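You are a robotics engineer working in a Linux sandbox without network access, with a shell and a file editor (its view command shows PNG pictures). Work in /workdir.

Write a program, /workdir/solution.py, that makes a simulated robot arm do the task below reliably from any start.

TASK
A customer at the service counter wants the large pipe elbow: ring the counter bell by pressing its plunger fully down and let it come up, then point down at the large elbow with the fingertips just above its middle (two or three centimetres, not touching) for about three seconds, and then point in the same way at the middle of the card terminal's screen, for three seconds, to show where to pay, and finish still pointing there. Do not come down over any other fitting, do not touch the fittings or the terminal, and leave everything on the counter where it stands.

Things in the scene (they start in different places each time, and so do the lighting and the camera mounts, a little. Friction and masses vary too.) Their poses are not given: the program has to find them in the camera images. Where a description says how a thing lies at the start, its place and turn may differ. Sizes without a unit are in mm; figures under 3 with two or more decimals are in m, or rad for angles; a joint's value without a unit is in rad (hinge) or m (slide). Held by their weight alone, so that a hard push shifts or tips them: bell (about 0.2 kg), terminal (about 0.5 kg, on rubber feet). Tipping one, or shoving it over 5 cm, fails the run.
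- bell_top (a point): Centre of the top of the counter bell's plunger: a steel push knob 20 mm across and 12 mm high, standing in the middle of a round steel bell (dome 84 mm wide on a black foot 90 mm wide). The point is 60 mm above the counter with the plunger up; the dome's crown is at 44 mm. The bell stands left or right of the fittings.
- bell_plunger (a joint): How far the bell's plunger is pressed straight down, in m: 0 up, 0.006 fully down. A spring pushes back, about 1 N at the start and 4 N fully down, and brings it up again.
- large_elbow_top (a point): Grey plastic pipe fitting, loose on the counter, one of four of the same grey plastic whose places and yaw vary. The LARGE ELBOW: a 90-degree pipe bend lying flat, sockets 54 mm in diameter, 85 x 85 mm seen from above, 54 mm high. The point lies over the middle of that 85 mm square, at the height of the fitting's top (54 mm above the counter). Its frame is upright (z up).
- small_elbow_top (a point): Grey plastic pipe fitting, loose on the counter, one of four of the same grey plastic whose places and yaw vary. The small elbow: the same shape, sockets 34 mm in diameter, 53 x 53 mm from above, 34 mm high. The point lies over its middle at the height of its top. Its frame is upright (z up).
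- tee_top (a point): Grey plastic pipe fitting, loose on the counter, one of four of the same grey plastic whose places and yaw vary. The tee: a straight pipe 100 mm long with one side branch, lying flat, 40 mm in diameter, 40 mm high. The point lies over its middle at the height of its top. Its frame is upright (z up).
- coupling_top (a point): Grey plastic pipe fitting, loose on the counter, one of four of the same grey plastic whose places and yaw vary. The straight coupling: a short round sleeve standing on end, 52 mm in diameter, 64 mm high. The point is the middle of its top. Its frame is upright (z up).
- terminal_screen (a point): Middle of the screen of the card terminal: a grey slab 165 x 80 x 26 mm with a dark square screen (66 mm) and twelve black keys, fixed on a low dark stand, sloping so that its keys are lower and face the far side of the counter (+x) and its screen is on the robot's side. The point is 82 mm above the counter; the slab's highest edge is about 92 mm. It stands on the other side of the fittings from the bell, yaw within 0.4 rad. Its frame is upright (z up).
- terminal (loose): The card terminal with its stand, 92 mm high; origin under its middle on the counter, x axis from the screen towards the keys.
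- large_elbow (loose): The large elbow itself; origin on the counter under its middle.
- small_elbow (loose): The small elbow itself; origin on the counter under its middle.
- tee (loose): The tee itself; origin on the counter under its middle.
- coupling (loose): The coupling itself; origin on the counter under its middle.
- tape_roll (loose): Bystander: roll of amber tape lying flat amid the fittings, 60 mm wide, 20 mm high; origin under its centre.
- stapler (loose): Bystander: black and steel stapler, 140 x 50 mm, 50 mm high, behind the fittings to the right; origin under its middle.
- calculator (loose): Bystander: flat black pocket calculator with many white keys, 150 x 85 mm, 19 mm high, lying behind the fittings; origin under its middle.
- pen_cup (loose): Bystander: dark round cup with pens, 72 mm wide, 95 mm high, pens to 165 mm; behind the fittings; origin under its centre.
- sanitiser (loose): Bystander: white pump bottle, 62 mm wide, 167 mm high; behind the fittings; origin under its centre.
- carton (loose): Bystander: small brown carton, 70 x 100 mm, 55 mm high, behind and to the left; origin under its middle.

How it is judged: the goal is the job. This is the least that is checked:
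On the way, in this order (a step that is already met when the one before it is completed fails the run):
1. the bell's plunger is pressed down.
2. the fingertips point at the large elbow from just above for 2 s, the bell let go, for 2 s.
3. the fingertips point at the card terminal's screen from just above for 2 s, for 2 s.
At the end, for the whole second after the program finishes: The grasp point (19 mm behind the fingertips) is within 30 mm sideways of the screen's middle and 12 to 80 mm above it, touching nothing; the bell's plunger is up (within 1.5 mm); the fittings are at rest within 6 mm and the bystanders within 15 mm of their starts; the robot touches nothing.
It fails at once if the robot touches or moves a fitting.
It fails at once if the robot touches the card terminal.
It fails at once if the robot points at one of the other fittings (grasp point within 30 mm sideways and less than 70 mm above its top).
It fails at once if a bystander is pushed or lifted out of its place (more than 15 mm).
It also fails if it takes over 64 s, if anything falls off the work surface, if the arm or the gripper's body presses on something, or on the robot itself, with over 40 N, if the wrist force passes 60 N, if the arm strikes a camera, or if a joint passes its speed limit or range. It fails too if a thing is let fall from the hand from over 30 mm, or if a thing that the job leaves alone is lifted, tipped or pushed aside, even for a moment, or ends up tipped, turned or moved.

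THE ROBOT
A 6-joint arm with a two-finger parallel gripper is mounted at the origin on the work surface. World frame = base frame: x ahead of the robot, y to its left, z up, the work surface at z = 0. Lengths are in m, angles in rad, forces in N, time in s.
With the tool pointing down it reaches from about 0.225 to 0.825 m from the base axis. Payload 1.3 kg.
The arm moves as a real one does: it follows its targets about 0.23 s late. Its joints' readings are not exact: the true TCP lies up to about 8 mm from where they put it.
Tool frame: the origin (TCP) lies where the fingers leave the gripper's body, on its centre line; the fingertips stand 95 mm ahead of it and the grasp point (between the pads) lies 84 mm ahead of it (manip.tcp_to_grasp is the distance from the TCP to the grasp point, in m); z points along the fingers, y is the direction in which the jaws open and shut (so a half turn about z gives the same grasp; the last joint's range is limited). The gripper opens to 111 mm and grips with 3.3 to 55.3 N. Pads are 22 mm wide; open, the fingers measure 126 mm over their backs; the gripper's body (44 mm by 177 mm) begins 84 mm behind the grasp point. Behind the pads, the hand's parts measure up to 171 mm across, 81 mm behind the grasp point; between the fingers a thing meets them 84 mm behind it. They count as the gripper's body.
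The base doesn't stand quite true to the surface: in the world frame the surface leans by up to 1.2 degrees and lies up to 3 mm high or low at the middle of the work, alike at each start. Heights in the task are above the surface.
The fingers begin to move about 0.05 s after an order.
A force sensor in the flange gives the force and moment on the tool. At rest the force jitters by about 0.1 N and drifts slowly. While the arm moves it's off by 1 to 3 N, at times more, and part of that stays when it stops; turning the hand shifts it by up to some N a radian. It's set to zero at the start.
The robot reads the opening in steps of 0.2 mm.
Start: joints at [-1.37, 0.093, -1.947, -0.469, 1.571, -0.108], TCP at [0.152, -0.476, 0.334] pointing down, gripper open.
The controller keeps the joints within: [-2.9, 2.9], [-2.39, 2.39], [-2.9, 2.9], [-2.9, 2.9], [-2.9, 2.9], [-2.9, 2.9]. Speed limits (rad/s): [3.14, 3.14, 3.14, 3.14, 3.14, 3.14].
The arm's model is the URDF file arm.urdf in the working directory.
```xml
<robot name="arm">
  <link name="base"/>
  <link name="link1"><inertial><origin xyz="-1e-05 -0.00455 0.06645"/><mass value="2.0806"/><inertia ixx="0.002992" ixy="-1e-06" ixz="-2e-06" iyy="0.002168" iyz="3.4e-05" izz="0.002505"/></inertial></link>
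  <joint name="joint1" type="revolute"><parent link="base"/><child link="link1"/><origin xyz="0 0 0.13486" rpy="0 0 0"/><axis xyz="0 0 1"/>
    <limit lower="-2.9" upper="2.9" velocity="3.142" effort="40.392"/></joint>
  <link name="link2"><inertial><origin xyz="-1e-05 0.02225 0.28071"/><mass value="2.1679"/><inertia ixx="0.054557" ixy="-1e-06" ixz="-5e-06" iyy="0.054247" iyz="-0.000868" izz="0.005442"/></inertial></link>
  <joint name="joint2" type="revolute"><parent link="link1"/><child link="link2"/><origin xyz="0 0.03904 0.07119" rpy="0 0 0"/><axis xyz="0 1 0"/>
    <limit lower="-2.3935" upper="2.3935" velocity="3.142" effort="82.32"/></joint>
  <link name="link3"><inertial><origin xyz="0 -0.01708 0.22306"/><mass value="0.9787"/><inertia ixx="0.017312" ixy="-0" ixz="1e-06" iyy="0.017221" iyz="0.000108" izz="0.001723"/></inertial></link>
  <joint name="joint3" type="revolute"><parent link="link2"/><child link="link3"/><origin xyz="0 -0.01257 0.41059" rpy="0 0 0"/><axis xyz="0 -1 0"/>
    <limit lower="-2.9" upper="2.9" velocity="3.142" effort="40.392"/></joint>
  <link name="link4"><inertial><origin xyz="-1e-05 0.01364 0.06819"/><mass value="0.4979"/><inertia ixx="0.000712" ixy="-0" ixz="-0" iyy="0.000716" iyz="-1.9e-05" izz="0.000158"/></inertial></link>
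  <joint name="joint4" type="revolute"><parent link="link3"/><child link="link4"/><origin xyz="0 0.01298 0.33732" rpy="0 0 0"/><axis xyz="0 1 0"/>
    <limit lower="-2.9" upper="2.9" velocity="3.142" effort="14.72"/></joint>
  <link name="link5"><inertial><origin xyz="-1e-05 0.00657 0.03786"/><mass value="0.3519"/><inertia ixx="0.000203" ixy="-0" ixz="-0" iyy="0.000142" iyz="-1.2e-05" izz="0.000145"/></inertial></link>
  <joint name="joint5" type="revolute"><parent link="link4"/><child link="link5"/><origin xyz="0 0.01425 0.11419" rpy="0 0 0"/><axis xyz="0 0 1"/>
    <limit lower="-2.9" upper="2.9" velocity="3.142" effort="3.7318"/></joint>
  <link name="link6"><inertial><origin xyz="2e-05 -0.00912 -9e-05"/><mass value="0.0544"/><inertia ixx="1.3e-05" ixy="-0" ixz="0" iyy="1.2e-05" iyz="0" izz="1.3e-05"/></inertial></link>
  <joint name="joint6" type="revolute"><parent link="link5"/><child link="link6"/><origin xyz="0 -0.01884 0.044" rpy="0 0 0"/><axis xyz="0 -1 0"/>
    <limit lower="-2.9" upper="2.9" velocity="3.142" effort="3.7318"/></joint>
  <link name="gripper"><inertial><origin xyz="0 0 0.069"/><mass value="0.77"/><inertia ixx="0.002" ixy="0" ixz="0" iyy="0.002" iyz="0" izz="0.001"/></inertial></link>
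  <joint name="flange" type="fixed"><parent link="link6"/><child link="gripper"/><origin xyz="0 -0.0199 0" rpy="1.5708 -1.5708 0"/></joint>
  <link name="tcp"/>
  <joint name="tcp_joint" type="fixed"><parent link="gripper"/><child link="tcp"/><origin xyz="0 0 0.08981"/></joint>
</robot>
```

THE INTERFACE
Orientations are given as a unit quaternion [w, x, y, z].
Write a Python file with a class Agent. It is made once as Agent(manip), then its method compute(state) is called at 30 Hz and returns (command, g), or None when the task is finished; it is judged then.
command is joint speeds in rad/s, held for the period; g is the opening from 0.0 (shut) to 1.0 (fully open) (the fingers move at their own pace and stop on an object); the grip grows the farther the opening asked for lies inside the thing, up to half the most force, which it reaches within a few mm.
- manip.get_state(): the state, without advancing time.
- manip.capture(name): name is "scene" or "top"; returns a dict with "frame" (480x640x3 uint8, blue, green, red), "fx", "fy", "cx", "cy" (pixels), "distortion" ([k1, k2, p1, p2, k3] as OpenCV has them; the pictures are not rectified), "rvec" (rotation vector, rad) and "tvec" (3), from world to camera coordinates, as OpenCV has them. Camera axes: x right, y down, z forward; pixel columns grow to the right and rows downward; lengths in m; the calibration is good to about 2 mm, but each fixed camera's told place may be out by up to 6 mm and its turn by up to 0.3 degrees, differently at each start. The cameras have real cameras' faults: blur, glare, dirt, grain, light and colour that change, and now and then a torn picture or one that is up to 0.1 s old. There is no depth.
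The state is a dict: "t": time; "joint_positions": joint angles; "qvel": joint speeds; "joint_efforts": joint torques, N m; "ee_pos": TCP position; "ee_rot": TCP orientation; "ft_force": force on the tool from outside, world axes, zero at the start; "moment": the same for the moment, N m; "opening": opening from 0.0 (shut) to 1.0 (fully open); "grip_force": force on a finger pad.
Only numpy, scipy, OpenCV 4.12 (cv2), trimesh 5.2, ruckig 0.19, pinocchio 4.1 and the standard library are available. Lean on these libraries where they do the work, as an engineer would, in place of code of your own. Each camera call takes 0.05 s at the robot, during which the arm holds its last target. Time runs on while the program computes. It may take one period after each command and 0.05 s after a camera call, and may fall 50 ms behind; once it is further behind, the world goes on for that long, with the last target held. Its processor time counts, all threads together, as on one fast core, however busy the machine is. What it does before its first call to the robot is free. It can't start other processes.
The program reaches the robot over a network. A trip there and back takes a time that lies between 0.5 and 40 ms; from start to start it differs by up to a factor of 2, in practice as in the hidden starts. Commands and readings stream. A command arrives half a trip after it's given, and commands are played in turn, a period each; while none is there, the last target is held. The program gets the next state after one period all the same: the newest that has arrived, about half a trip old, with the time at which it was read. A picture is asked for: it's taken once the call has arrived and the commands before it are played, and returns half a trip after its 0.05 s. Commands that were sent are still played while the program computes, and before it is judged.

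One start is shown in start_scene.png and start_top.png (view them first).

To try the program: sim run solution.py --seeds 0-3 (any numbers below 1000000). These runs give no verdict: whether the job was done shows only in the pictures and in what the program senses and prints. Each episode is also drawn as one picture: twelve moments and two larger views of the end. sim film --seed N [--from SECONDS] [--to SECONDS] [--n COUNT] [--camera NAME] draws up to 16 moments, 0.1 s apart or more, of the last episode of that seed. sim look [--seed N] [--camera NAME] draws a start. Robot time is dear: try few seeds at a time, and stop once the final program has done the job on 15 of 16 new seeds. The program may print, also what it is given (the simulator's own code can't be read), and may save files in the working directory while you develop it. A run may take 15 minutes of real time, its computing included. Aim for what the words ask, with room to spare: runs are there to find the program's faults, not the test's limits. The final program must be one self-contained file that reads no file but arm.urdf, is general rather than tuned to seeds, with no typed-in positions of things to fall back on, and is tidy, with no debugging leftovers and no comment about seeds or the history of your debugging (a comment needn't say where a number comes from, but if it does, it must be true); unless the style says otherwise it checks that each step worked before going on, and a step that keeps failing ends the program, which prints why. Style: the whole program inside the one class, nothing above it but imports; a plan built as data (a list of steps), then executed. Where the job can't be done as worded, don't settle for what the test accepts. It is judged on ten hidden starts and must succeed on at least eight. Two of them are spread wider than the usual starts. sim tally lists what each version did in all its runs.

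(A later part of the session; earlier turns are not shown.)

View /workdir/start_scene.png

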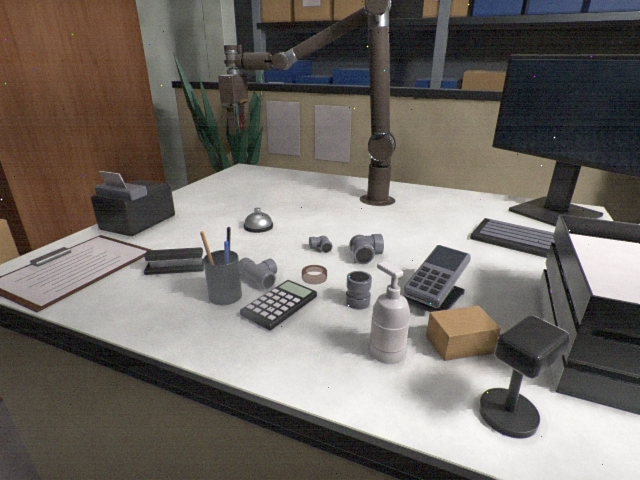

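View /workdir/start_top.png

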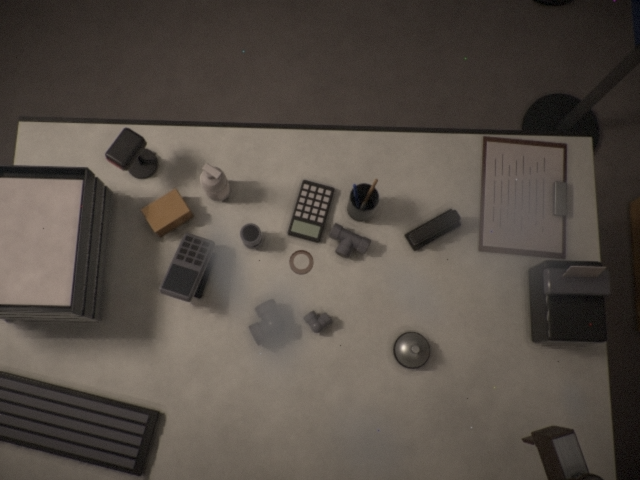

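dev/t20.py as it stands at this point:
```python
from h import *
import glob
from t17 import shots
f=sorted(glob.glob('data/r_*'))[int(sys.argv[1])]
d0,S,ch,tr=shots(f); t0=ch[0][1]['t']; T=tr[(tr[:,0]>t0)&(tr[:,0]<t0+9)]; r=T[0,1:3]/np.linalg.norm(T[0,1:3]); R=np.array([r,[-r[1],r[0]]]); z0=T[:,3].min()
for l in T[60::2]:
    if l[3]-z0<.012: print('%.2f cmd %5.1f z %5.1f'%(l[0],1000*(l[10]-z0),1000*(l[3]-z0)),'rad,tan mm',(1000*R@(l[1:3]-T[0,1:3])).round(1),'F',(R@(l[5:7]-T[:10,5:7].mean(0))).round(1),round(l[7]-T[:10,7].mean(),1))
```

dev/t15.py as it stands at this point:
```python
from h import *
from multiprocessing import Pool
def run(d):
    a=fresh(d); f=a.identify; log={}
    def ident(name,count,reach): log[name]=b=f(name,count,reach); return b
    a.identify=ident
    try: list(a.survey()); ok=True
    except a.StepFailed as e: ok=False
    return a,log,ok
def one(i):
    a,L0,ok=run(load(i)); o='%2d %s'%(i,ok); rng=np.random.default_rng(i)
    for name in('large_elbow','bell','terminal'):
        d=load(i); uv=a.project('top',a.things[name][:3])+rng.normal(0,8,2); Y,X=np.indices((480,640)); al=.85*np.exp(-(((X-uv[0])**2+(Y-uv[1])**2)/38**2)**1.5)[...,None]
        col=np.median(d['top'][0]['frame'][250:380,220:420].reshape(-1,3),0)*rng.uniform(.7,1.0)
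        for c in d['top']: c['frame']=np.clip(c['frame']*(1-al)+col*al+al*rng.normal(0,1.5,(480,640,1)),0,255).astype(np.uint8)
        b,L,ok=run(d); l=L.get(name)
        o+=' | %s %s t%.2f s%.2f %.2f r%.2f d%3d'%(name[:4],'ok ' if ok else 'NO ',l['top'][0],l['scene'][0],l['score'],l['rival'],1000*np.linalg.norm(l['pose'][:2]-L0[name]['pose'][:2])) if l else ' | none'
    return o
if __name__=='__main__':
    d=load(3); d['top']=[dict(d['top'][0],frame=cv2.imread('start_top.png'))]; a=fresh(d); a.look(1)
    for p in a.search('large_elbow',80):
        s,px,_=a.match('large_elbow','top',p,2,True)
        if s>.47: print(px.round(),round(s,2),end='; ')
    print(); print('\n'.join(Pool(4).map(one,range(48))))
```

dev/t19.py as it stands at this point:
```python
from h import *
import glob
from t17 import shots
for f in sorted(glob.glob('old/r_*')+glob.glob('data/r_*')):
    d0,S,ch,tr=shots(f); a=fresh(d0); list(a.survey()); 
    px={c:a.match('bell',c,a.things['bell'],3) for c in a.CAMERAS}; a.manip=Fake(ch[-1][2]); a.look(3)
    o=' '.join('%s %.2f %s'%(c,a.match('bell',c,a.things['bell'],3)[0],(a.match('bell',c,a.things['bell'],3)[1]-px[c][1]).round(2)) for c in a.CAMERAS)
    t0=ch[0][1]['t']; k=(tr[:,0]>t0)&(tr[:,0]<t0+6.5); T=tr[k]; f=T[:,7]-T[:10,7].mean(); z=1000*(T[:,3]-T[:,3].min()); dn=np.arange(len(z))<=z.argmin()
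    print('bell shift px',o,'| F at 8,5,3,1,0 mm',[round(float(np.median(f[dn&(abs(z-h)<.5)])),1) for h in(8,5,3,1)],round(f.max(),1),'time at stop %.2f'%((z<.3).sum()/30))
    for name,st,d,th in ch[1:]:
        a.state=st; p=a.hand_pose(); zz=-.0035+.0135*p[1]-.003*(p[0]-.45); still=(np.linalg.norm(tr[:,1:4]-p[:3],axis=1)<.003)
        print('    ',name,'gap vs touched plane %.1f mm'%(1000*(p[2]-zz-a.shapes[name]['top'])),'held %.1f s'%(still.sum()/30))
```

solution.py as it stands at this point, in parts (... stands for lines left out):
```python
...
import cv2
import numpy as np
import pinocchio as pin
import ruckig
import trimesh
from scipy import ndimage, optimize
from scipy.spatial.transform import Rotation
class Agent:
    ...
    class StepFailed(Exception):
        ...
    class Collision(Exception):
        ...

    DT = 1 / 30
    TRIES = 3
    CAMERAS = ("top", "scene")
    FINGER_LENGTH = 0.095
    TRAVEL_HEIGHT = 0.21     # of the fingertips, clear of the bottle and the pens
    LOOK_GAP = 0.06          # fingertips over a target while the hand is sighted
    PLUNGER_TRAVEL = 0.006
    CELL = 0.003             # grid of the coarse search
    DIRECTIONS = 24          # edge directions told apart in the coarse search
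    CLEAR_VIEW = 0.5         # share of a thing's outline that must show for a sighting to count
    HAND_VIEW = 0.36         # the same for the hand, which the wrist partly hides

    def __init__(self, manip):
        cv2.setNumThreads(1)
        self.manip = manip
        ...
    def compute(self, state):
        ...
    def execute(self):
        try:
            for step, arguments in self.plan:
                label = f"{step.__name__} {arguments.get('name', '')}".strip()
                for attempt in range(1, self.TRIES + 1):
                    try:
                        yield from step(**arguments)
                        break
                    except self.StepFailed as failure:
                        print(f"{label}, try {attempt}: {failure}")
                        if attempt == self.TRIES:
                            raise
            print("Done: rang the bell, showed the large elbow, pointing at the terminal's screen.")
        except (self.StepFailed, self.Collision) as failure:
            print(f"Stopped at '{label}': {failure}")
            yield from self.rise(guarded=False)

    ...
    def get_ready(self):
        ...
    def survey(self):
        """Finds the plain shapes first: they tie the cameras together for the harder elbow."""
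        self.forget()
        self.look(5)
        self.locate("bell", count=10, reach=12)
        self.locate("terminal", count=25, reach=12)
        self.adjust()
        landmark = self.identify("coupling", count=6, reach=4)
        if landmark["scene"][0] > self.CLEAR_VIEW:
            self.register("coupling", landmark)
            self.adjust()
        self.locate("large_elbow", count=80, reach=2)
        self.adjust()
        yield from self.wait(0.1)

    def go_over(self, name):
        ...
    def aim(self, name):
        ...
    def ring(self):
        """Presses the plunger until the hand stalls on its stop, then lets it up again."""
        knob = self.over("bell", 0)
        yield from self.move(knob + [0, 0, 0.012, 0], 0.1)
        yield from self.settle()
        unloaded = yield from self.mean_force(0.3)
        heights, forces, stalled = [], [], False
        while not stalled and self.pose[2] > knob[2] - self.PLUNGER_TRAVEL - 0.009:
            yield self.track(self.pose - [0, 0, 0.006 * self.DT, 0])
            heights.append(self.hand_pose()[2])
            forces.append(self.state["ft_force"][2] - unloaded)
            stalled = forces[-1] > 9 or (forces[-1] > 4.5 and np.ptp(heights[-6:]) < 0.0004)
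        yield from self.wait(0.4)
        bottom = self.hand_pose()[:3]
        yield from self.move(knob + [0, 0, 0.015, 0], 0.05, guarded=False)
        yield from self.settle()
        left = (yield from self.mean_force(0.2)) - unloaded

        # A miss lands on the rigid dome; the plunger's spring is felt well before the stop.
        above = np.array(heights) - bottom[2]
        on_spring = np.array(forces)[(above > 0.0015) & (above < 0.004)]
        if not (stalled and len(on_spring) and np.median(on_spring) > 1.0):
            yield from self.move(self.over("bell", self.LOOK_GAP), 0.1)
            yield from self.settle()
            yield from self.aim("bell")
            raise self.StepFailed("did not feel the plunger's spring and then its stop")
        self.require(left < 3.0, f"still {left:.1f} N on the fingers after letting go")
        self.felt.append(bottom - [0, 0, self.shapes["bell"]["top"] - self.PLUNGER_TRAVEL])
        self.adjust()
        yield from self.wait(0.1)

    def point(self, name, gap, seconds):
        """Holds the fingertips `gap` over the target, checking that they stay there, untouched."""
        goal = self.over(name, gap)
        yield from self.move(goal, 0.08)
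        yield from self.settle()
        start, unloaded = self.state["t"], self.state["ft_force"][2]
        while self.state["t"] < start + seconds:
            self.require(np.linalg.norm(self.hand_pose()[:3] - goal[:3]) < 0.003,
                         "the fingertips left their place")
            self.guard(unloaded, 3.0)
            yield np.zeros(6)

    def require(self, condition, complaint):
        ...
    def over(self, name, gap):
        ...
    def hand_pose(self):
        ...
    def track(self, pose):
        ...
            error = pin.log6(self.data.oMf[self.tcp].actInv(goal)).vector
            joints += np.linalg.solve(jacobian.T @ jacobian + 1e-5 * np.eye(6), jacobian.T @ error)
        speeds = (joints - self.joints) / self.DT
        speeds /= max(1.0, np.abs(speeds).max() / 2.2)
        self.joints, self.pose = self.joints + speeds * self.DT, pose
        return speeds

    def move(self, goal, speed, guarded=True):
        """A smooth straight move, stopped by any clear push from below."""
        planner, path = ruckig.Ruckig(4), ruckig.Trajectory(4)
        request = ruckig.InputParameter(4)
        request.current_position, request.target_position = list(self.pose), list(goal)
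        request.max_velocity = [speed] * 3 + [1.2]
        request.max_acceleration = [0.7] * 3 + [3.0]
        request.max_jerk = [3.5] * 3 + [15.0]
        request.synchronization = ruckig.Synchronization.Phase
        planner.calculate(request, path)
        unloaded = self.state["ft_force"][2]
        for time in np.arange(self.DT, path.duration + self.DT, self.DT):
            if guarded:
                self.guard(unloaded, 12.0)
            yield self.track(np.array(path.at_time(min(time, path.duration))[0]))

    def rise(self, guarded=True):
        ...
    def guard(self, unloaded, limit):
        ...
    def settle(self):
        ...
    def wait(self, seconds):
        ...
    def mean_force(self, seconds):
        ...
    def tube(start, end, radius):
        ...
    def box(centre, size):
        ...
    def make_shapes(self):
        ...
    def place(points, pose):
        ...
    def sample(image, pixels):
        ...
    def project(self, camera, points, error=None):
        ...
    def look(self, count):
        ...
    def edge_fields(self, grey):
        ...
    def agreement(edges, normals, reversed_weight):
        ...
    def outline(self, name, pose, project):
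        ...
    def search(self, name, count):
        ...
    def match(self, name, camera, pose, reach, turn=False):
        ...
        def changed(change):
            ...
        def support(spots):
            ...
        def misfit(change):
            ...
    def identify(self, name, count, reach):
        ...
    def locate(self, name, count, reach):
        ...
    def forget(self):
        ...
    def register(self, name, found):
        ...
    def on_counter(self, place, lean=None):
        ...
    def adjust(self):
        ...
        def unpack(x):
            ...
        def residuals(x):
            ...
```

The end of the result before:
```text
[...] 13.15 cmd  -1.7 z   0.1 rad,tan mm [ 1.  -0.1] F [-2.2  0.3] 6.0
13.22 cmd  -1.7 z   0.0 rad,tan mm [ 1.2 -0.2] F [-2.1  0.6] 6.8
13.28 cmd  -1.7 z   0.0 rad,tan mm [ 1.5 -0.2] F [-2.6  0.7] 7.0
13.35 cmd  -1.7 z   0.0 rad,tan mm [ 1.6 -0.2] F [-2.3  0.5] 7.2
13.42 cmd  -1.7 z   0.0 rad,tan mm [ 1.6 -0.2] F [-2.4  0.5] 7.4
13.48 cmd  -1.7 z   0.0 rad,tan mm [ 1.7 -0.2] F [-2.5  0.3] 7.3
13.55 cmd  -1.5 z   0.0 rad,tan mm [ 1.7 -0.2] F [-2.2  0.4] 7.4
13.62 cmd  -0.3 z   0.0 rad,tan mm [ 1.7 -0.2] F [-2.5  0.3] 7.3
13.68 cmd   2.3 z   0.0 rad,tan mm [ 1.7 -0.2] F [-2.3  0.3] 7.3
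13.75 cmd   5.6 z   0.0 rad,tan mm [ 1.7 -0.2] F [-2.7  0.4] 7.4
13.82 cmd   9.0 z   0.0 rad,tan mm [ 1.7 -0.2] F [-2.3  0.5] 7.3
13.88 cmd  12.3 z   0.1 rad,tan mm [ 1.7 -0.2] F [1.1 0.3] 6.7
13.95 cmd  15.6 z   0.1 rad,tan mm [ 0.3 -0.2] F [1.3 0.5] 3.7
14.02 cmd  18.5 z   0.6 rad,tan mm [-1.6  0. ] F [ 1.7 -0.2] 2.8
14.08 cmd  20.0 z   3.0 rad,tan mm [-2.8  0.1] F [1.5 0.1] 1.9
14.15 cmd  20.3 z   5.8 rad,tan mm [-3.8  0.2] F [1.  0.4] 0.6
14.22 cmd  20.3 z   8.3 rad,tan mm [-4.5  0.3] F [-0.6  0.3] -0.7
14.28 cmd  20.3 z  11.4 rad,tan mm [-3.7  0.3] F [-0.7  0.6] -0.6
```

```bash
cd /workdir; python - <<'E'
s=open('solution.py').read()
s=s.replace("""        yield from self.wait(0.4)
        bottom = self.hand_pose()[:3]
        yield from self.move(knob + [0, 0, 0.015, 0], 0.05, guarded=False)
""","""        yield from self.wait(0.2)
        bottom = self.hand_pose()[:3]
        # The joints lag unequally, so a quick lift would swerve and drag the bell along.
        clear = [*knob[:2], bottom[2] + self.PLUNGER_TRAVEL + 0.004, knob[3]]
        yield from self.move(clear, self.PRESS_SPEED, guarded=False)
""").replace("0.006 * self.DT","self.PRESS_SPEED * self.DT").replace("    PLUNGER_TRAVEL = 0.006\n","    PLUNGER_TRAVEL = 0.006\n    PRESS_SPEED = 0.006\n")
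s=s.replace("""        self.adjust()
        yield from self.wait(0.1)

    def point""","""        self.adjust()
        print(f"Rang the bell: spring {np.median(on_spring):.1f} N, stop {forces[-1]:.1f} N.")
        yield from self.wait(0.1)

    def point""")
s=s.replace("""            self.guard(unloaded, 3.0)
            yield np.zeros(6)
""","""            self.guard(unloaded, 3.0)
            yield np.zeros(6)
        print(f"Pointed at the {name} from {np.round(self.hand_pose()[:3], 3)}.")
""")
s=s.replace("""            print("Done: rang the bell, showed the large elbow, pointing at the terminal's screen.")\n""","""            print("Done.")\n""")
open('solution.py','w').write(s)
E
mv data/r_* old/; cat solution.py dev/wrap.txt > dev/logged.py; sim run dev/logged.py --seeds 103,106,107 | grep -v "t=" | cut -c1-200; cd dev; sed -i "s/glob.glob('old\/r_\*')+//" t19.py; python t19.py; python t20.py 0 | tail -42
```

```text
seed 103: ran (37.26 s, 2.48 s of it while the program computed)
  peaks (forces smoothed over 0.04 s; joint_speed as a share of its limit): {'wrist_N': 7.82, 'joint_speed': 0.37}
  printed:
    Rang the bell: spring 2.5 N, stop 5.2 N.
    Pointed at the large_elbow from [0.447 0.18  0.078].
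    Pointed at the terminal from [ 0.488 -0.244  0.102].
    Done.
    /workdir/data/r_1799216546771183804.pkl
seed 106: ran (36.96 s, 2.16 s of it while the program computed)
  peaks (forces smoothed over 0.04 s; joint_speed as a share of its limit): {'wrist_N': 7.43, 'joint_speed': 0.35}
  printed:
    Rang the bell: spring 2.5 N, stop 5.9 N.
    Pointed at the large_elbow from [ 0.394 -0.188  0.072].
    Pointed at the terminal from [0.423 0.345 0.105].
    Done.
    /workdir/data/r_1799216546825205183.pkl
seed 107: ran (35.43 s, 2.14 s of it while the program computed)
  peaks (forces smoothed over 0.04 s; joint_speed as a share of its limit): {'wrist_N': 9.4, 'joint_speed': 0.27}
  printed:
    Rang the bell: spring 2.6 N, stop 6.6 N.
    Pointed at the large_elbow from [ 0.633 -0.035  0.073].
    Pointed at the terminal from [0.461 0.35  0.106].
    Done.
    /workdir/data/r_1799216547209012481.pkl
seed 103 drawn, picture: /workdir/pics/film_62_103.png
seed 106 drawn, picture: /workdir/pics/film_62_106.png
seed 107 drawn, picture: /workdir/pics/film_62_107.png
3 run
bell shift px top 0.73 [0.4  0.84] scene 0.52 [-0.63 -0.54] | F at 8,5,3,1,0 mm [0.1, 1.1, 2.5, 3.6] 7.2 time at stop 2.10
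     large_elbow gap vs touched plane 24.6 mm held 3.7 s
     terminal gap vs touched plane 26.7 mm held 3.3 s
bell shift px top 0.92 [-0.68  0.65] scene 0.82 [ 0.89 -0.06] | F at 8,5,3,1,0 mm [0.1, 1.3, 2.3, 3.4] 7.3 time at stop 2.10
     large_elbow gap vs touched plane 23.8 mm held 3.7 s
     terminal gap vs touched plane 22.2 mm held 3.3 s
bell shift px top 0.90 [-0.53  0.62] scene 0.71 [ 0.44 -0.11] | F at 8,5,3,1,0 mm [0.2, 1.4, 2.6, 3.3] 9.4 time at stop 1.57
     large_elbow gap vs touched plane 23.4 mm held 3.7 s
     terminal gap vs touched plane 22.6 mm held 3.3 s
14.74 cmd   1.8 z   0.1 rad,tan mm [ 1.7 -0.1] F [-1.8  0. ] 6.8
14.81 cmd   2.2 z   0.1 rad,tan mm [ 1.7 -0. ] F [-1.1  0.1] 6.7
14.88 cmd   2.6 z   0.0 rad,tan mm [ 1.6 -0. ] F [-0.6 -0. ] 6.5
14.94 cmd   3.0 z   0.0 rad,tan mm [ 1.6 -0. ] F [ 0.  -0.2] 6.3
15.01 cmd   3.4 z   0.0 rad,tan mm [ 1.6 -0. ] F [ 0.7 -0.1] 6.2
15.07 cmd   3.8 z   0.0 rad,tan mm [ 1.6 -0.1] F [ 1.1 -0.2] 6.2
15.14 cmd   4.2 z   0.0 rad,tan mm [ 1.6 -0.1] F [ 1.1 -0.1] 6.2
15.21 cmd   4.6 z   0.0 rad,tan mm [ 1.5 -0.1] F [ 1.5 -0. ] 6.8
15.28 cmd   5.0 z   0.0 rad,tan mm [ 1.4 -0. ] F [ 1.2 -0.1] 7.1
15.34 cmd   5.4 z   0.0 rad,tan mm [ 1.2 -0.1] F [ 1.7 -0.2] 7.2
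15.41 cmd   5.8 z   0.1 rad,tan mm [ 0.9 -0. ] F [ 1.3 -0.4] 6.6
15.47 cmd   6.2 z   0.0 rad,tan mm [ 0.6 -0. ] F [ 1.4 -0.1] 6.4
15.54 cmd   6.6 z   0.1 rad,tan mm [0.3 0. ] F [1.3 0.2] 6.0
15.61 cmd   7.0 z   0.1 rad,tan mm [ 0. -0.] F [ 1.  -0.2] 5.5
15.68 cmd   7.4 z   0.1 rad,tan mm [-0.3  0.1] F [ 1.  -0.1] 5.3
15.74 cmd   7.8 z   0.1 rad,tan mm [-0.6  0.1] F [ 1.6 -0.6] 4.6
15.81 cmd   8.2 z   0.1 rad,tan mm [-0.9  0.1] F [ 1.8 -0.6] 4.2
15.88 cmd   8.6 z   0.2 rad,tan mm [-1.8  0.1] F [ 1.2 -0.1] 3.1
15.94 cmd   9.0 z   1.1 rad,tan mm [-2.   0.2] F [ 1.2 -0.1] 2.3
16.01 cmd   9.4 z   2.3 rad,tan mm [-2.2  0.2] F [ 1.1 -0.8] 1.8
16.07 cmd   9.8 z   3.2 rad,tan mm [-2.4  0.2] F [ 0.8 -0.1] 1.1
16.14 cmd  10.1 z   4.2 rad,tan mm [-2.5  0.2] F [ 0.7 -0.2] 1.1
16.21 cmd  10.1 z   4.9 rad,tan mm [-2.6  0.2] F [-0.  -0.2] 0.4
16.27 cmd  10.1 z   5.6 rad,tan mm [-2.5  0.2] F [-0.2 -0.1] 0.3
16.34 cmd  10.1 z   6.1 rad,tan mm [-2.5  0.2] F [-0.5 -0.3] -0.0
16.41 cmd  10.1 z   6.6 rad,tan mm [-2.   0.1] F [ 0.1 -0.3] -0.5
16.48 cmd  10.1 z   7.2 rad,tan mm [-1.6  0.1] F [-0.3 -0.3] -0.8
16.54 cmd  10.1 z   7.9 rad,tan mm [-1.1  0.1] F [-0.1 -0.2] -0.5
16.61 cmd  10.1 z   8.3 rad,tan mm [-0.8  0. ] F [-0.  -0.1] -0.9
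16.68 cmd  10.1 z   8.7 rad,tan mm [-0.6  0. ] F [-0.1  0. ] -0.7
16.74 cmd  10.1 z   9.5 rad,tan mm [-0. -0.] F [-0.   0.1] -0.8
16.81 cmd  10.1 z  10.3 rad,tan mm [ 0.6 -0.1] F [-0.4 -0.5] -1.0
16.88 cmd  10.1 z  10.8 rad,tan mm [ 0.9 -0.1] F [-0.6  0.2] -1.0
16.94 cmd  10.1 z  11.0 rad,tan mm [ 1.  -0.1] F [-0.5 -0.1] -0.8
17.01 cmd  10.1 z  11.1 rad,tan mm [ 1.1 -0.1] F [-0.7 -0. ] -1.0
17.07 cmd  10.1 z  11.1 rad,tan mm [ 1.1 -0.2] F [-0.3 -0.2] -0.7
17.14 cmd  10.1 z  11.2 rad,tan mm [ 1.2 -0.1] F [-0.5 -0.1] -0.9
17.21 cmd  10.1 z  11.2 rad,tan mm [ 1.2 -0.2] F [-0.2 -0.1] -0.9
17.27 cmd  10.2 z  11.2 rad,tan mm [ 1.2 -0.1] F [-0.3 -0.3] -0.8
17.34 cmd  11.4 z  11.2 rad,tan mm [ 1.2 -0. ] F [-0.4 -0.1] -0.9
17.41 cmd  14.7 z  11.3 rad,tan mm [ 1.2 -0.1] F [-0.4 -0.2] -1.2
17.48 cmd  21.0 z  11.7 rad,tan mm [ 1.3 -0.1] F [-0.2 -0. ] -1.3
```

```bash
cd /workdir; python - <<'E'
s=open('solution.py').read()
i=s.index("        heights, forces, stalled"); j=s.index("        left = (yield")
s=s[:i]+'''        stroke = self.shoulder_stroke()
        heights, forces, stalled = [], [], False
        for _ in self.wait(5.0):
            yield stroke(-self.PRESS_SPEED)
            heights.append(self.hand_pose()[2])
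            forces.append(self.state["ft_force"][2] - unloaded)
            stalled = forces[-1] > 9 or (forces[-1] > 4.5 and np.ptp(heights[-6:]) < 0.0004)
            if stalled or heights[-1] < knob[2] - 2 * self.PLUNGER_TRAVEL:
                break
        for _ in self.wait(0.2):
            yield stroke(0.0)
        bottom = self.hand_pose()[:3]
        for _ in self.wait(6.0):
            yield stroke(self.PRESS_SPEED)
            if self.hand_pose()[2] > knob[2] + 0.005:
                break
        yield self.track(self.pose)
        yield from self.settle()
'''+s[j:]
s=s.replace('''    def move(self, goal''','''    def shoulder_stroke(self):
        """A function from climb rate to joint speeds, for a short stroke in contact.

        The shoulder sticks when it reverses, and a wrist that ran on ahead of it would drag the
        bell sideways. So the shoulder alone drives, and the wrist follows its measured angle.
        """
        tip = self.hand_pose()[:3]
        shoulder, wrist = (np.cross(frame.rotation[:, 1], tip - frame.translation)
                           for frame in (self.data.oMi[2], self.data.oMi[4]))
        follow = -(shoulder[:2] @ wrist[:2]) / (wrist[:2] @ wrist[:2])
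        climb_per_radian = shoulder[2] + follow * wrist[2]
        wrist_offset = self.joints[3] - follow * self.state["joint_positions"][1]

        def joint_speeds(climb):
            expected = self.state["joint_positions"][1] + self.LAG * self.state["qvel"][1]
            speeds = np.zeros(6)
            speeds[1] = climb / climb_per_radian
            speeds[3] = (wrist_offset + follow * expected - self.joints[3]) / self.DT
            self.joints = self.joints + speeds * self.DT
            return speeds

        return joint_speeds

    def move(self, goal''').replace("    TRIES = 3\n","    LAG = 0.23               # of the arm behind its targets\n    TRIES = 3\n")
open('solution.py','w').write(s)
E
mv data/r_* old/; cat solution.py dev/wrap.txt > dev/logged.py; sim run dev/logged.py --seeds 103,108 | grep -v "t=" | cut -c1-200; cd dev;  python t19.py; python t20.py 0
```

```text
seed 103: ran (37.13 s, 2.32 s of it while the program computed)
  peaks (forces smoothed over 0.04 s; joint_speed as a share of its limit): {'wrist_N': 7.89, 'joint_speed': 0.37}
  printed:
    Rang the bell: spring 2.5 N, stop 5.8 N.
    Pointed at the large_elbow from [0.447 0.18  0.077].
    Pointed at the terminal from [ 0.488 -0.244  0.101].
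    Done.
    /workdir/data/r_1799216702672120418.pkl
seed 108: ran (37.18 s, 2.23 s of it while the program computed)
  peaks (forces smoothed over 0.04 s; joint_speed as a share of its limit): {'wrist_N': 10.77, 'joint_speed': 0.25}
  printed:
    Rang the bell: spring 2.9 N, stop 7.2 N.
    Pointed at the large_elbow from [0.523 0.131 0.076].
    Pointed at the terminal from [0.489 0.359 0.106].
    Done.
    /workdir/data/r_1799216702816888198.pkl
seed 103 drawn, picture: /workdir/pics/film_64_103.png
seed 108 drawn, picture: /workdir/pics/film_64_108.png
2 run
bell shift px top 0.64 [0.09 0.1 ] scene 0.50 [-0.35 -0.28] | F at 8,5,3,1,0 mm [0.1, 1.1, 2.4, 3.4] 7.8 time at stop 1.77
     large_elbow gap vs touched plane 24.5 mm held 3.7 s
     terminal gap vs touched plane 26.4 mm held 3.3 s
bell shift px top 0.91 [-0.02 -0.03] scene 0.86 [-0.04  0.01] | F at 8,5,3,1,0 mm [0.2, 1.4, 2.5, 3.5] 10.4 time at stop 1.50
     large_elbow gap vs touched plane 23.6 mm held 3.7 s
     terminal gap vs touched plane 23.0 mm held 3.3 s
12.69 cmd  15.1 z   5.7 rad,tan mm [0.1 0.1] F [-0.1 -0. ] 0.9
12.76 cmd  15.1 z   5.3 rad,tan mm [0.1 0. ] F [-0.2 -0.2] 0.7
12.82 cmd  15.1 z   4.9 rad,tan mm [0.1 0.1] F [-0.2 -0.4] 1.1
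12.89 cmd  15.1 z   4.6 rad,tan mm [0.1 0.1] F [-0.6  0.1] 1.5
12.96 cmd  15.1 z   4.2 rad,tan mm [0.1 0.1] F [-0.4  0. ] 1.7
13.03 cmd  15.1 z   3.8 rad,tan mm [0.1 0.1] F [-0.3 -0.1] 1.7
13.09 cmd  15.1 z   3.4 rad,tan mm [0.1 0.1] F [-0.4 -0.4] 2.1
13.16 cmd  15.1 z   3.0 rad,tan mm [0.1 0.1] F [-0.4  0.2] 2.3
13.22 cmd  15.1 z   2.6 rad,tan mm [0.1 0.1] F [-0.9  0.2] 2.5
13.29 cmd  15.1 z   2.2 rad,tan mm [0.1 0.1] F [-0.6  0.2] 3.0
13.36 cmd  15.1 z   1.8 rad,tan mm [0.1 0.1] F [-0.5 -0.2] 3.3
13.43 cmd  15.1 z   1.4 rad,tan mm [0.1 0.1] F [-1.   0.1] 3.0
13.49 cmd  15.1 z   1.0 rad,tan mm [0.1 0.1] F [-1.3  0.1] 3.4
13.56 cmd  15.1 z   0.6 rad,tan mm [0.1 0.1] F [-1.7  0. ] 4.0
13.62 cmd  15.1 z   0.2 rad,tan mm [0.1 0.1] F [-1.1  0.2] 4.0
13.69 cmd  15.1 z   0.2 rad,tan mm [0.4 0. ] F [-1.  -0.4] 4.5
13.76 cmd  15.1 z   0.1 rad,tan mm [0.6 0. ] F [-2.  -0.4] 5.8
13.82 cmd  15.1 z   0.1 rad,tan mm [0.8 0. ] F [-1.5 -0. ] 6.3
13.89 cmd  15.1 z   0.1 rad,tan mm [ 0.9 -0. ] F [-1.8 -0.1] 7.0
13.96 cmd  15.1 z   0.1 rad,tan mm [ 1. -0.] F [-1.9 -0.1] 7.2
14.03 cmd  15.1 z   0.0 rad,tan mm [1. 0.] F [-2.2 -0.2] 7.3
14.09 cmd  15.1 z   0.0 rad,tan mm [ 1.1 -0. ] F [-2.   0.1] 7.6
14.16 cmd  15.1 z   0.0 rad,tan mm [ 1. -0.] F [-1.9 -0.2] 7.8
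14.22 cmd  15.1 z   0.0 rad,tan mm [ 1. -0.] F [-2.  -0.2] 7.7
14.29 cmd  15.1 z   0.0 rad,tan mm [ 1.1 -0. ] F [-2.  -0.2] 7.5
14.36 cmd  15.1 z   0.0 rad,tan mm [ 1. -0.] F [-2.  -0.3] 7.5
14.43 cmd  15.1 z   0.0 rad,tan mm [ 1.1 -0. ] F [-2.2 -0.1] 7.7
14.49 cmd  15.1 z   0.0 rad,tan mm [ 1. -0.] F [-2.1 -0.1] 7.5
14.56 cmd  15.1 z   0.0 rad,tan mm [1. 0.] F [-2.  0.] 7.2
14.62 cmd  15.1 z   0.0 rad,tan mm [ 1. -0.] F [-2.1 -0.2] 7.5
14.69 cmd  15.1 z   0.0 rad,tan mm [ 1. -0.] F [-2.1  0.1] 7.6
14.76 cmd  15.1 z   0.1 rad,tan mm [ 1.1 -0. ] F [-2.1 -0.2] 7.5
14.82 cmd  15.1 z   0.0 rad,tan mm [ 1.1 -0. ] F [-2.1 -0.1] 7.5
14.89 cmd  15.1 z   0.0 rad,tan mm [ 1.1 -0. ] F [-2.2 -0.1] 7.2
14.96 cmd  15.1 z   0.0 rad,tan mm [ 1. -0.] F [-2.   0.1] 7.5
15.03 cmd  15.1 z   0.1 rad,tan mm [1.1 0. ] F [-2.  -0.1] 7.4
15.09 cmd  15.1 z   0.0 rad,tan mm [ 1. -0.] F [-2.1 -0.4] 7.5
15.16 cmd  15.1 z   0.0 rad,tan mm [ 1. -0.] F [-2.2  0.1] 7.5
15.22 cmd  15.1 z   0.1 rad,tan mm [ 1. -0.] F [-1.1 -0.2] 5.9
15.29 cmd  15.1 z   0.1 rad,tan mm [ 1. -0.] F [-0.5 -0.1] 5.0
15.36 cmd  15.1 z   0.2 rad,tan mm [ 1. -0.] F [ 0.4 -0.2] 3.6
15.43 cmd  15.1 z   0.8 rad,tan mm [ 1. -0.] F [-0.1 -0.2] 3.2
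15.49 cmd  15.1 z   2.0 rad,tan mm [ 1. -0.] F [ 0.2 -0.2] 3.0
15.56 cmd  15.1 z   3.3 rad,tan mm [ 1. -0.] F [0.6 0.5] 1.7
15.62 cmd  15.1 z   4.2 rad,tan mm [ 0.5 -0.1] F [0.7 0.5] 1.4
15.69 cmd  15.1 z   4.8 rad,tan mm [-0.1 -0.1] F [ 1.  -0.3] 1.1
15.76 cmd  15.1 z   5.5 rad,tan mm [-0.3 -0. ] F [ 1.2 -0.5] 0.1
15.82 cmd  15.1 z   6.1 rad,tan mm [-0.5 -0. ] F [ 1.  -0.6] 0.0
15.89 cmd  15.1 z   6.2 rad,tan mm [-1.  0.] F [ 0.5 -0.3] -0.5
15.96 cmd  15.1 z   6.6 rad,tan mm [-1.1 -0. ] F [ 0.1 -0.9] -1.1
16.02 cmd  15.1 z   7.4 rad,tan mm [-0.9  0. ] F [ 0.1 -0.6] -1.0
16.09 cmd  15.1 z   8.1 rad,tan mm [-0.7 -0. ] F [ 0.1 -0.3] -0.7
16.16 cmd  15.1 z   8.6 rad,tan mm [-0.8 -0. ] F [-0.  -0.4] -0.8
16.23 cmd  15.1 z   9.6 rad,tan mm [-1. -0.] F [-0.   0.2] -1.2
16.29 cmd  15.1 z  11.5 rad,tan mm [-0.7 -0. ] F [ 0.2 -0.4] -0.5
```

```bash
cd /workdir; sed -n 1,310p solution.py; awk 'length>100{print FILENAME": "FNR}' solution.py; grep -n "dbg\|seed" solution.py; wc -l solution.py
```

```bash
cd /workdir/dev; OMP_NUM_THREADS=1 python t15.py | awk '{n++} /NO|False|none/{print} {for(i=1;i<=NF;i++) if($i=="d" && $(i+1)>3) print "drift",$0} END{print n}'
```

```text
"""Ring the counter bell, point at the large pipe elbow, then at the card terminal's screen."""
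import cv2
import numpy as np
import pinocchio as pin
import ruckig
import trimesh
from scipy import ndimage, optimize
from scipy.spatial.transform import Rotation


class Agent:
    """Finds the things, and its own hand, by matching their 3D outlines in both cameras.

    All sightings feed one least-squares fit of the cameras' errors, the counter's lean and the
    things' places, so that the targets come out in the frame in which the arm reads its joints.
    A pose is (x, y, z, yaw); the hand's is that of its shut fingertips, pointing straight down.
    Steps are generators that yield joint speeds and raise StepFailed when their check fails.
    """

    class StepFailed(Exception):
        """A step did not work and may be tried again; the message says why."""

    class Collision(Exception):
        """The hand met something where there should be nothing; the job is given up."""

    DT = 1 / 30
    LAG = 0.23               # of the arm behind its targets
    TRIES = 3
    CAMERAS = ("top", "scene")
    FINGER_LENGTH = 0.095
    TRAVEL_HEIGHT = 0.21     # of the fingertips, clear of the bottle and the pens
    LOOK_GAP = 0.06          # fingertips over a target while the hand is sighted
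    PLUNGER_TRAVEL = 0.006
    PRESS_SPEED = 0.006
    CELL = 0.003             # grid of the coarse search
    DIRECTIONS = 24          # edge directions told apart in the coarse search
    CLEAR_VIEW = 0.5         # share of a thing's outline that must show for a sighting to count
    HAND_VIEW = 0.36         # the same for the hand, which the wrist partly hides

    def __init__(self, manip):
        cv2.setNumThreads(1)
        self.manip = manip
        self.model = pin.buildModelFromUrdf("arm.urdf")
        self.data = self.model.createData()
        self.tcp = self.model.getFrameId("tcp")
        self.shapes = self.make_shapes()
        self.forget()
        self.state = self.joints = self.pose = None
        self.plan = [
            (self.get_ready, {}),
            (self.survey, {}),
            (self.go_over, dict(name="bell")),
            (self.aim, dict(name="bell")),
            (self.ring, {}),
            (self.go_over, dict(name="large_elbow")),
            (self.aim, dict(name="large_elbow")),
            (self.point, dict(name="large_elbow", gap=0.025, seconds=3.0)),
            (self.go_over, dict(name="terminal")),
            (self.aim, dict(name="terminal")),
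            (self.point, dict(name="terminal", gap=0.025, seconds=3.0)),
        ]
        self.routine = self.execute()

    def compute(self, state):
        self.state = state
        speeds = next(self.routine, None)
        return None if speeds is None else (speeds, 0.0)

    def execute(self):
        try:
            for step, arguments in self.plan:
                label = f"{step.__name__} {arguments.get('name', '')}".strip()
                for attempt in range(1, self.TRIES + 1):
                    try:
                        yield from step(**arguments)
                        break
                    except self.StepFailed as failure:
                        print(f"{label}, try {attempt}: {failure}")
                        if attempt == self.TRIES:
                            raise
            print("Done.")
        except (self.StepFailed, self.Collision) as failure:
            print(f"Stopped at '{label}': {failure}")
            yield from self.rise(guarded=False)

    # ------------------------------------------------------------------ steps

    def get_ready(self):
        """Waits for the fingers to shut and notes where the arm stands."""
        yield from self.wait(1.0)
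        self.joints = np.array(self.state["joint_positions"])
        self.pose = self.hand_pose()
        self.require(self.state["opening"] < 0.05, "the fingers have not shut")

    def survey(self):
        """Finds the plain shapes first: they tie the cameras together for the harder elbow."""
        self.forget()
        self.look(5)
        self.locate("bell", count=10, reach=12)
        self.locate("terminal", count=25, reach=12)
        self.adjust()
        landmark = self.identify("coupling", count=6, reach=4)
        if landmark["scene"][0] > self.CLEAR_VIEW:
            self.register("coupling", landmark)
            self.adjust()
        self.locate("large_elbow", count=80, reach=2)
        self.adjust()
        yield from self.wait(0.1)

    def go_over(self, name):
        """Rises, crosses at travel height and comes straight down to look height."""
        goal = self.over(name, self.LOOK_GAP)
        yield from self.rise()
        yield from self.move([*goal[:2], self.TRAVEL_HEIGHT, goal[3]], 0.35)
        yield from self.move(goal, 0.2)
        yield from self.settle()

    def aim(self, name):
        """Sights the hand just over the target and refits, which takes out the local errors."""
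        self.look(3)
        hand = self.hand_pose()
        known = {camera for camera, thing, _, _ in self.sightings if thing == "hand"}
        seen = {}
        for camera in self.CAMERAS:
            share, pixel, _ = self.match("hand", camera, hand, 4 if camera in known else 12)
            if share > self.HAND_VIEW:
                seen[camera] = pixel
        if not seen or "top" not in known | set(seen):
            yield from self.move(self.pose + [-0.035, 0, 0.04, 0], 0.15)
            yield from self.settle()
            raise self.StepFailed("the cameras do not show the hand clearly")
        self.sightings += [(camera, "hand", pixel, hand[:3]) for camera, pixel in seen.items()]
        before = self.over(name, 0)
        self.adjust()
        self.require(np.linalg.norm((self.over(name, 0) - before)[:3]) < 0.035,
                     "the cameras and the arm disagree by more than they can")
        yield from self.wait(0.1)

    def ring(self):
        """Presses the plunger until the hand stalls on its stop, then lets it up again."""
        knob = self.over("bell", 0)
        yield from self.move(knob + [0, 0, 0.012, 0], 0.1)
        yield from self.settle()
        unloaded = yield from self.mean_force(0.3)
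        stroke = self.shoulder_stroke()
        heights, forces, stalled = [], [], False
        for _ in self.wait(5.0):
            yield stroke(-self.PRESS_SPEED)
            heights.append(self.hand_pose()[2])
            forces.append(self.state["ft_force"][2] - unloaded)
            stalled = forces[-1] > 9 or (forces[-1] > 4.5 and np.ptp(heights[-6:]) < 0.0004)
            if stalled or heights[-1] < knob[2] - 2 * self.PLUNGER_TRAVEL:
                break
        for _ in self.wait(0.2):
            yield stroke(0.0)
        bottom = self.hand_pose()[:3]
        for _ in self.wait(6.0):
            yield stroke(self.PRESS_SPEED)
            if self.hand_pose()[2] > knob[2] + 0.005:
                break
        yield self.track(self.pose)
        yield from self.settle()
        left = (yield from self.mean_force(0.2)) - unloaded

        # A miss lands on the rigid dome; the plunger's spring is felt well before the stop.
        above = np.array(heights) - bottom[2]
        on_spring = np.array(forces)[(above > 0.0015) & (above < 0.004)]
        if not (stalled and len(on_spring) and np.median(on_spring) > 1.0):
            yield from self.move(self.over("bell", self.LOOK_GAP), 0.1)
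            yield from self.settle()
            yield from self.aim("bell")
            raise self.StepFailed("did not feel the plunger's spring and then its stop")
        self.require(left < 3.0, f"still {left:.1f} N on the fingers after letting go")
        self.felt.append(bottom - [0, 0, self.shapes["bell"]["top"] - self.PLUNGER_TRAVEL])
        self.adjust()
        print(f"Rang the bell: spring {np.median(on_spring):.1f} N, stop {forces[-1]:.1f} N.")
        yield from self.wait(0.1)

    def point(self, name, gap, seconds):
        """Holds the fingertips `gap` over the target, checking that they stay there, untouched."""
        goal = self.over(name, gap)
        yield from self.move(goal, 0.08)
        yield from self.settle()
        start, unloaded = self.state["t"], self.state["ft_force"][2]
        while self.state["t"] < start + seconds:
            self.require(np.linalg.norm(self.hand_pose()[:3] - goal[:3]) < 0.003,
                         "the fingertips left their place")
            self.guard(unloaded, 3.0)
            yield np.zeros(6)
        print(f"Pointed at the {name} from {np.round(self.hand_pose()[:3], 3)}.")

    def require(self, condition, complaint):
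        if not condition:
            raise self.StepFailed(complaint)

    # ------------------------------------------------------------------ motion

    def over(self, name, gap):
        """The hand's pose `gap` over a target.

        The hand's long body lies across the counter, clear of the tall things at the back,
        and turns by degrees to lie along it near the trays and the printer at the sides.
        """
        x, y, z, _ = self.things[name]
        yaw = np.sign(y) * np.interp(abs(y), [0.31, 0.39], [0, np.pi / 2])
        return np.array([x, y, z + self.shapes[name]["top"] + gap, yaw])

    def hand_pose(self):
        pin.framesForwardKinematics(self.model, self.data, np.array(self.state["joint_positions"]))
        tool = self.data.oMf[self.tcp]
        tip = tool.translation + self.FINGER_LENGTH * tool.rotation[:, 2]
        return np.array([*tip, np.arctan2(tool.rotation[1, 0], tool.rotation[0, 0])])

    def track(self, pose):
        """The joint speeds that take the arm's target to `pose` in one period."""
        goal = pin.SE3(pin.rpy.rpyToMatrix(np.pi, 0.0, pose[3]),
                       pose[:3] + [0, 0, self.FINGER_LENGTH])
        joints = self.joints.copy()
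        for _ in range(4):
            jacobian = pin.computeFrameJacobian(self.model, self.data, joints, self.tcp)
            pin.framesForwardKinematics(self.model, self.data, joints)
            error = pin.log6(self.data.oMf[self.tcp].actInv(goal)).vector
            joints += np.linalg.solve(jacobian.T @ jacobian + 1e-5 * np.eye(6), jacobian.T @ error)
        speeds = (joints - self.joints) / self.DT
        speeds /= max(1.0, np.abs(speeds).max() / 2.2)
        self.joints, self.pose = self.joints + speeds * self.DT, pose
        return speeds

    def shoulder_stroke(self):
        """A function from climb rate to joint speeds, for a short stroke in contact.

        The shoulder sticks when it reverses, and a wrist that ran on ahead of it would drag the
        bell sideways. So the shoulder alone drives, and the wrist follows its measured angle.
        """
        tip = self.hand_pose()[:3]
        shoulder, wrist = (np.cross(frame.rotation[:, 1], tip - frame.translation)
                           for frame in (self.data.oMi[2], self.data.oMi[4]))
        follow = -(shoulder[:2] @ wrist[:2]) / (wrist[:2] @ wrist[:2])
        climb_per_radian = shoulder[2] + follow * wrist[2]
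        wrist_offset = self.joints[3] - follow * self.state["joint_positions"][1]

        def joint_speeds(climb):
            expected = self.state["joint_positions"][1] + self.LAG * self.state["qvel"][1]
            speeds = np.zeros(6)
            speeds[1] = climb / climb_per_radian
            speeds[3] = (wrist_offset + follow * expected - self.joints[3]) / self.DT
            self.joints = self.joints + speeds * self.DT
            return speeds

        return joint_speeds

    def move(self, goal, speed, guarded=True):
        """A smooth straight move, stopped by any clear push from below."""
        planner, path = ruckig.Ruckig(4), ruckig.Trajectory(4)
        request = ruckig.InputParameter(4)
        request.current_position, request.target_position = list(self.pose), list(goal)
        request.max_velocity = [speed] * 3 + [1.2]
        request.max_acceleration = [0.7] * 3 + [3.0]
        request.max_jerk = [3.5] * 3 + [15.0]
        request.synchronization = ruckig.Synchronization.Phase
        planner.calculate(request, path)
        unloaded = self.state["ft_force"][2]
        for time in np.arange(self.DT, path.duration + self.DT, self.DT):
            if guarded:
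                self.guard(unloaded, 12.0)
            yield self.track(np.array(path.at_time(min(time, path.duration))[0]))

    def rise(self, guarded=True):
        if self.pose[2] < self.TRAVEL_HEIGHT:
            yield from self.move([*self.pose[:2], self.TRAVEL_HEIGHT, self.pose[3]], 0.25, guarded)

    def guard(self, unloaded, limit):
        push = self.state["ft_force"][2] - unloaded
        if push > limit:
            raise self.Collision(f"unexpected push of {push:.0f} N on the hand")

    def settle(self):
        """Waits for the lagging arm to stand still, and trims away what it lacks of its target."""
        for _ in range(4):
            yield from self.wait(0.35)
            deadline = self.state["t"] + 1.0
            while np.abs(self.state["qvel"]).max() > 0.008 and self.state["t"] < deadline:
                yield np.zeros(6)
            if np.linalg.norm(self.hand_pose()[:3] - self.pose[:3]) < 0.0015:
                return
            self.joints = np.array(self.state["joint_positions"])
            yield self.track(self.pose)
        raise self.StepFailed("the arm did not reach its target")

    def wait(self, seconds):
        for _ in range(round(seconds / self.DT)):
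            yield np.zeros(6)

    def mean_force(self, seconds):
        readings = []
        for still in self.wait(seconds):
            yield still
            readings.append(self.state["ft_force"][2])
        return np.mean(readings)

    # ------------------------------------------------------------------ shapes

    @staticmethod
    def tube(start, end, radius):
        angle = np.linspace(0, 2 * np.pi, 24, endpoint=False)
        ring = radius * np.c_[np.cos(angle), np.sin(angle)] @ np.linalg.svd([end - start])[2][1:]
        return np.vstack([start + ring, end + ring])

    @staticmethod
    def box(centre, size):
598 solution.py
```

```text
drift 22 True | larg ok  t0.50 s0.67 0.57 r0.43 d  0 | bell ok  t0.41 s0.79 0.56 r0.41 d 12 | term ok  t0.46 s0.68 0.55 r0.41 d  0
49
```

```bash
cd /workdir; python - <<'E'
s=open('solution.py').read()
s=s[s.index("import cv2"):]
s=s.replace('''    """Finds the things, and its own hand, by matching their 3D outlines in both cameras.

''','''    """Rings the counter bell, points at the large elbow, then at the card terminal's screen.

    It finds the things, and its own hand, by matching their 3D outlines in both cameras.
''')
s=s.replace("for _ in self.wait(5.0):","for _ in self.wait(6.5):").replace("for _ in self.wait(6.0):","for _ in self.wait(6.5):").replace("knob[2] - 2 * self.PLUNGER_TRAVEL:","knob[2] - self.PLUNGER_TRAVEL - 0.009:")
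s=s.replace("    PRESS_SPEED = 0.006\n","    PRESS_SPEED = 0.006      # m/s\n").replace("    PLUNGER_TRAVEL = 0.006\n","    PLUNGER_TRAVEL = 0.006   # m\n")
s=s.replace("""        The hand's long body lies across the counter, clear of the tall things at the back,
        and turns by degrees to lie along it near the trays and the printer at the sides.""","""        The hand's long body lies along y, clear of the tall things at the back, and turns
        by degrees to lie along x near the trays and the printer at the sides.""")
open('solution.py','w').write(s)
E
md5sum solution.py; sim run solution.py --seeds 2000-2007 | tee dev/final1.txt | cut -c1-160
```

```text
38cc19be3feeca39888cf945ff0587c0  solution.py
seed 2000: ran (35.8 s, 2.66 s of it while the program computed)
  peaks (forces smoothed over 0.04 s; joint_speed as a share of its limit): {'wrist_N': 9.25, 'joint_speed': 0.26}
  printed:
    Rang the bell: spring 2.4 N, stop 6.4 N.
    Pointed at the large_elbow from [ 0.502 -0.072  0.073].
    Pointed at the terminal from [0.524 0.34  0.106].
    Done.
seed 2001: ran (37.09 s, 2.33 s of it while the program computed)
  peaks (forces smoothed over 0.04 s; joint_speed as a share of its limit): {'wrist_N': 9.14, 'joint_speed': 0.4}
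  printed:
    Rang the bell: spring 2.5 N, stop 7.0 N.
    Pointed at the large_elbow from [0.572 0.088 0.075].
    Pointed at the terminal from [ 0.506 -0.289  0.099].
    Done.
seed 2002: ran (36.9 s, 2.53 s of it while the program computed)
  peaks (forces smoothed over 0.04 s; joint_speed as a share of its limit): {'wrist_N': 10.99, 'joint_speed': 0.42}
  printed:
    Rang the bell: spring 2.8 N, stop 7.5 N.
    Pointed at the large_elbow from [0.573 0.194 0.076].
    Pointed at the terminal from [ 0.574 -0.215  0.1  ].
    Done.
seed 2003: ran (36.17 s, 2.75 s of it while the program computed)
  peaks (forces smoothed over 0.04 s; joint_speed as a share of its limit): {'wrist_N': 9.11, 'joint_speed': 0.27}
  printed:
    Rang the bell: spring 2.4 N, stop 6.6 N.
    Pointed at the large_elbow from [0.634 0.139 0.075].
    Pointed at the terminal from [0.43  0.356 0.107].
    Done.
seed 2004: ran (37.23 s, 2.9 s of it while the program computed)
  peaks (forces smoothed over 0.04 s; joint_speed as a share of its limit): {'wrist_N': 9.27, 'joint_speed': 0.36}
  printed:
    Rang the bell: spring 2.7 N, stop 7.0 N.
    Pointed at the large_elbow from [0.632 0.173 0.077].
    Pointed at the terminal from [ 0.415 -0.288  0.1  ].
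    Done.
seed 2005: ran (36.2 s, 2.76 s of it while the program computed)
  peaks (forces smoothed over 0.04 s; joint_speed as a share of its limit): {'wrist_N': 11.26, 'joint_speed': 0.25}
  printed:
    Rang the bell: spring 2.4 N, stop 8.3 N.
    Pointed at the large_elbow from [ 0.588 -0.005  0.073].
    Pointed at the terminal from [0.456 0.203 0.105].
    Done.
seed 2006: ran (35.98 s, 2.6 s of it while the program computed)
  peaks (forces smoothed over 0.04 s; joint_speed as a share of its limit): {'wrist_N': 8.38, 'joint_speed': 0.26}
  printed:
    Rang the bell: spring 2.7 N, stop 6.5 N.
    Pointed at the large_elbow from [0.529 0.02  0.074].
    Pointed at the terminal from [0.432 0.217 0.105].
    Done.
seed 2007: ran (36.98 s, 2.35 s of it while the program computed)
  peaks (forces smoothed over 0.04 s; joint_speed as a share of its limit): {'wrist_N': 10.48, 'joint_speed': 0.43}
  printed:
    Rang the bell: spring 2.4 N, stop 7.3 N.
    Pointed at the large_elbow from [0.479 0.01  0.075].
    Pointed at the terminal from [ 0.479 -0.196  0.101].
    Done.
seed 2000 drawn, picture: /workdir/pics/film_72_2000.png
seed 2001 drawn, picture: /workdir/pics/film_72_2001.png
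seed 2002 drawn, picture: /workdir/pics/film_72_2002.png
seed 2003 drawn, picture: /workdir/pics/film_72_2003.png
seed 2004 drawn, picture: /workdir/pics/film_72_2004.png
seed 2005 drawn, picture: /workdir/pics/film_72_2005.png
seed 2006 drawn, picture: /workdir/pics/film_72_2006.png
seed 2007 drawn, picture: /workdir/pics/film_72_2007.png
8 run
```

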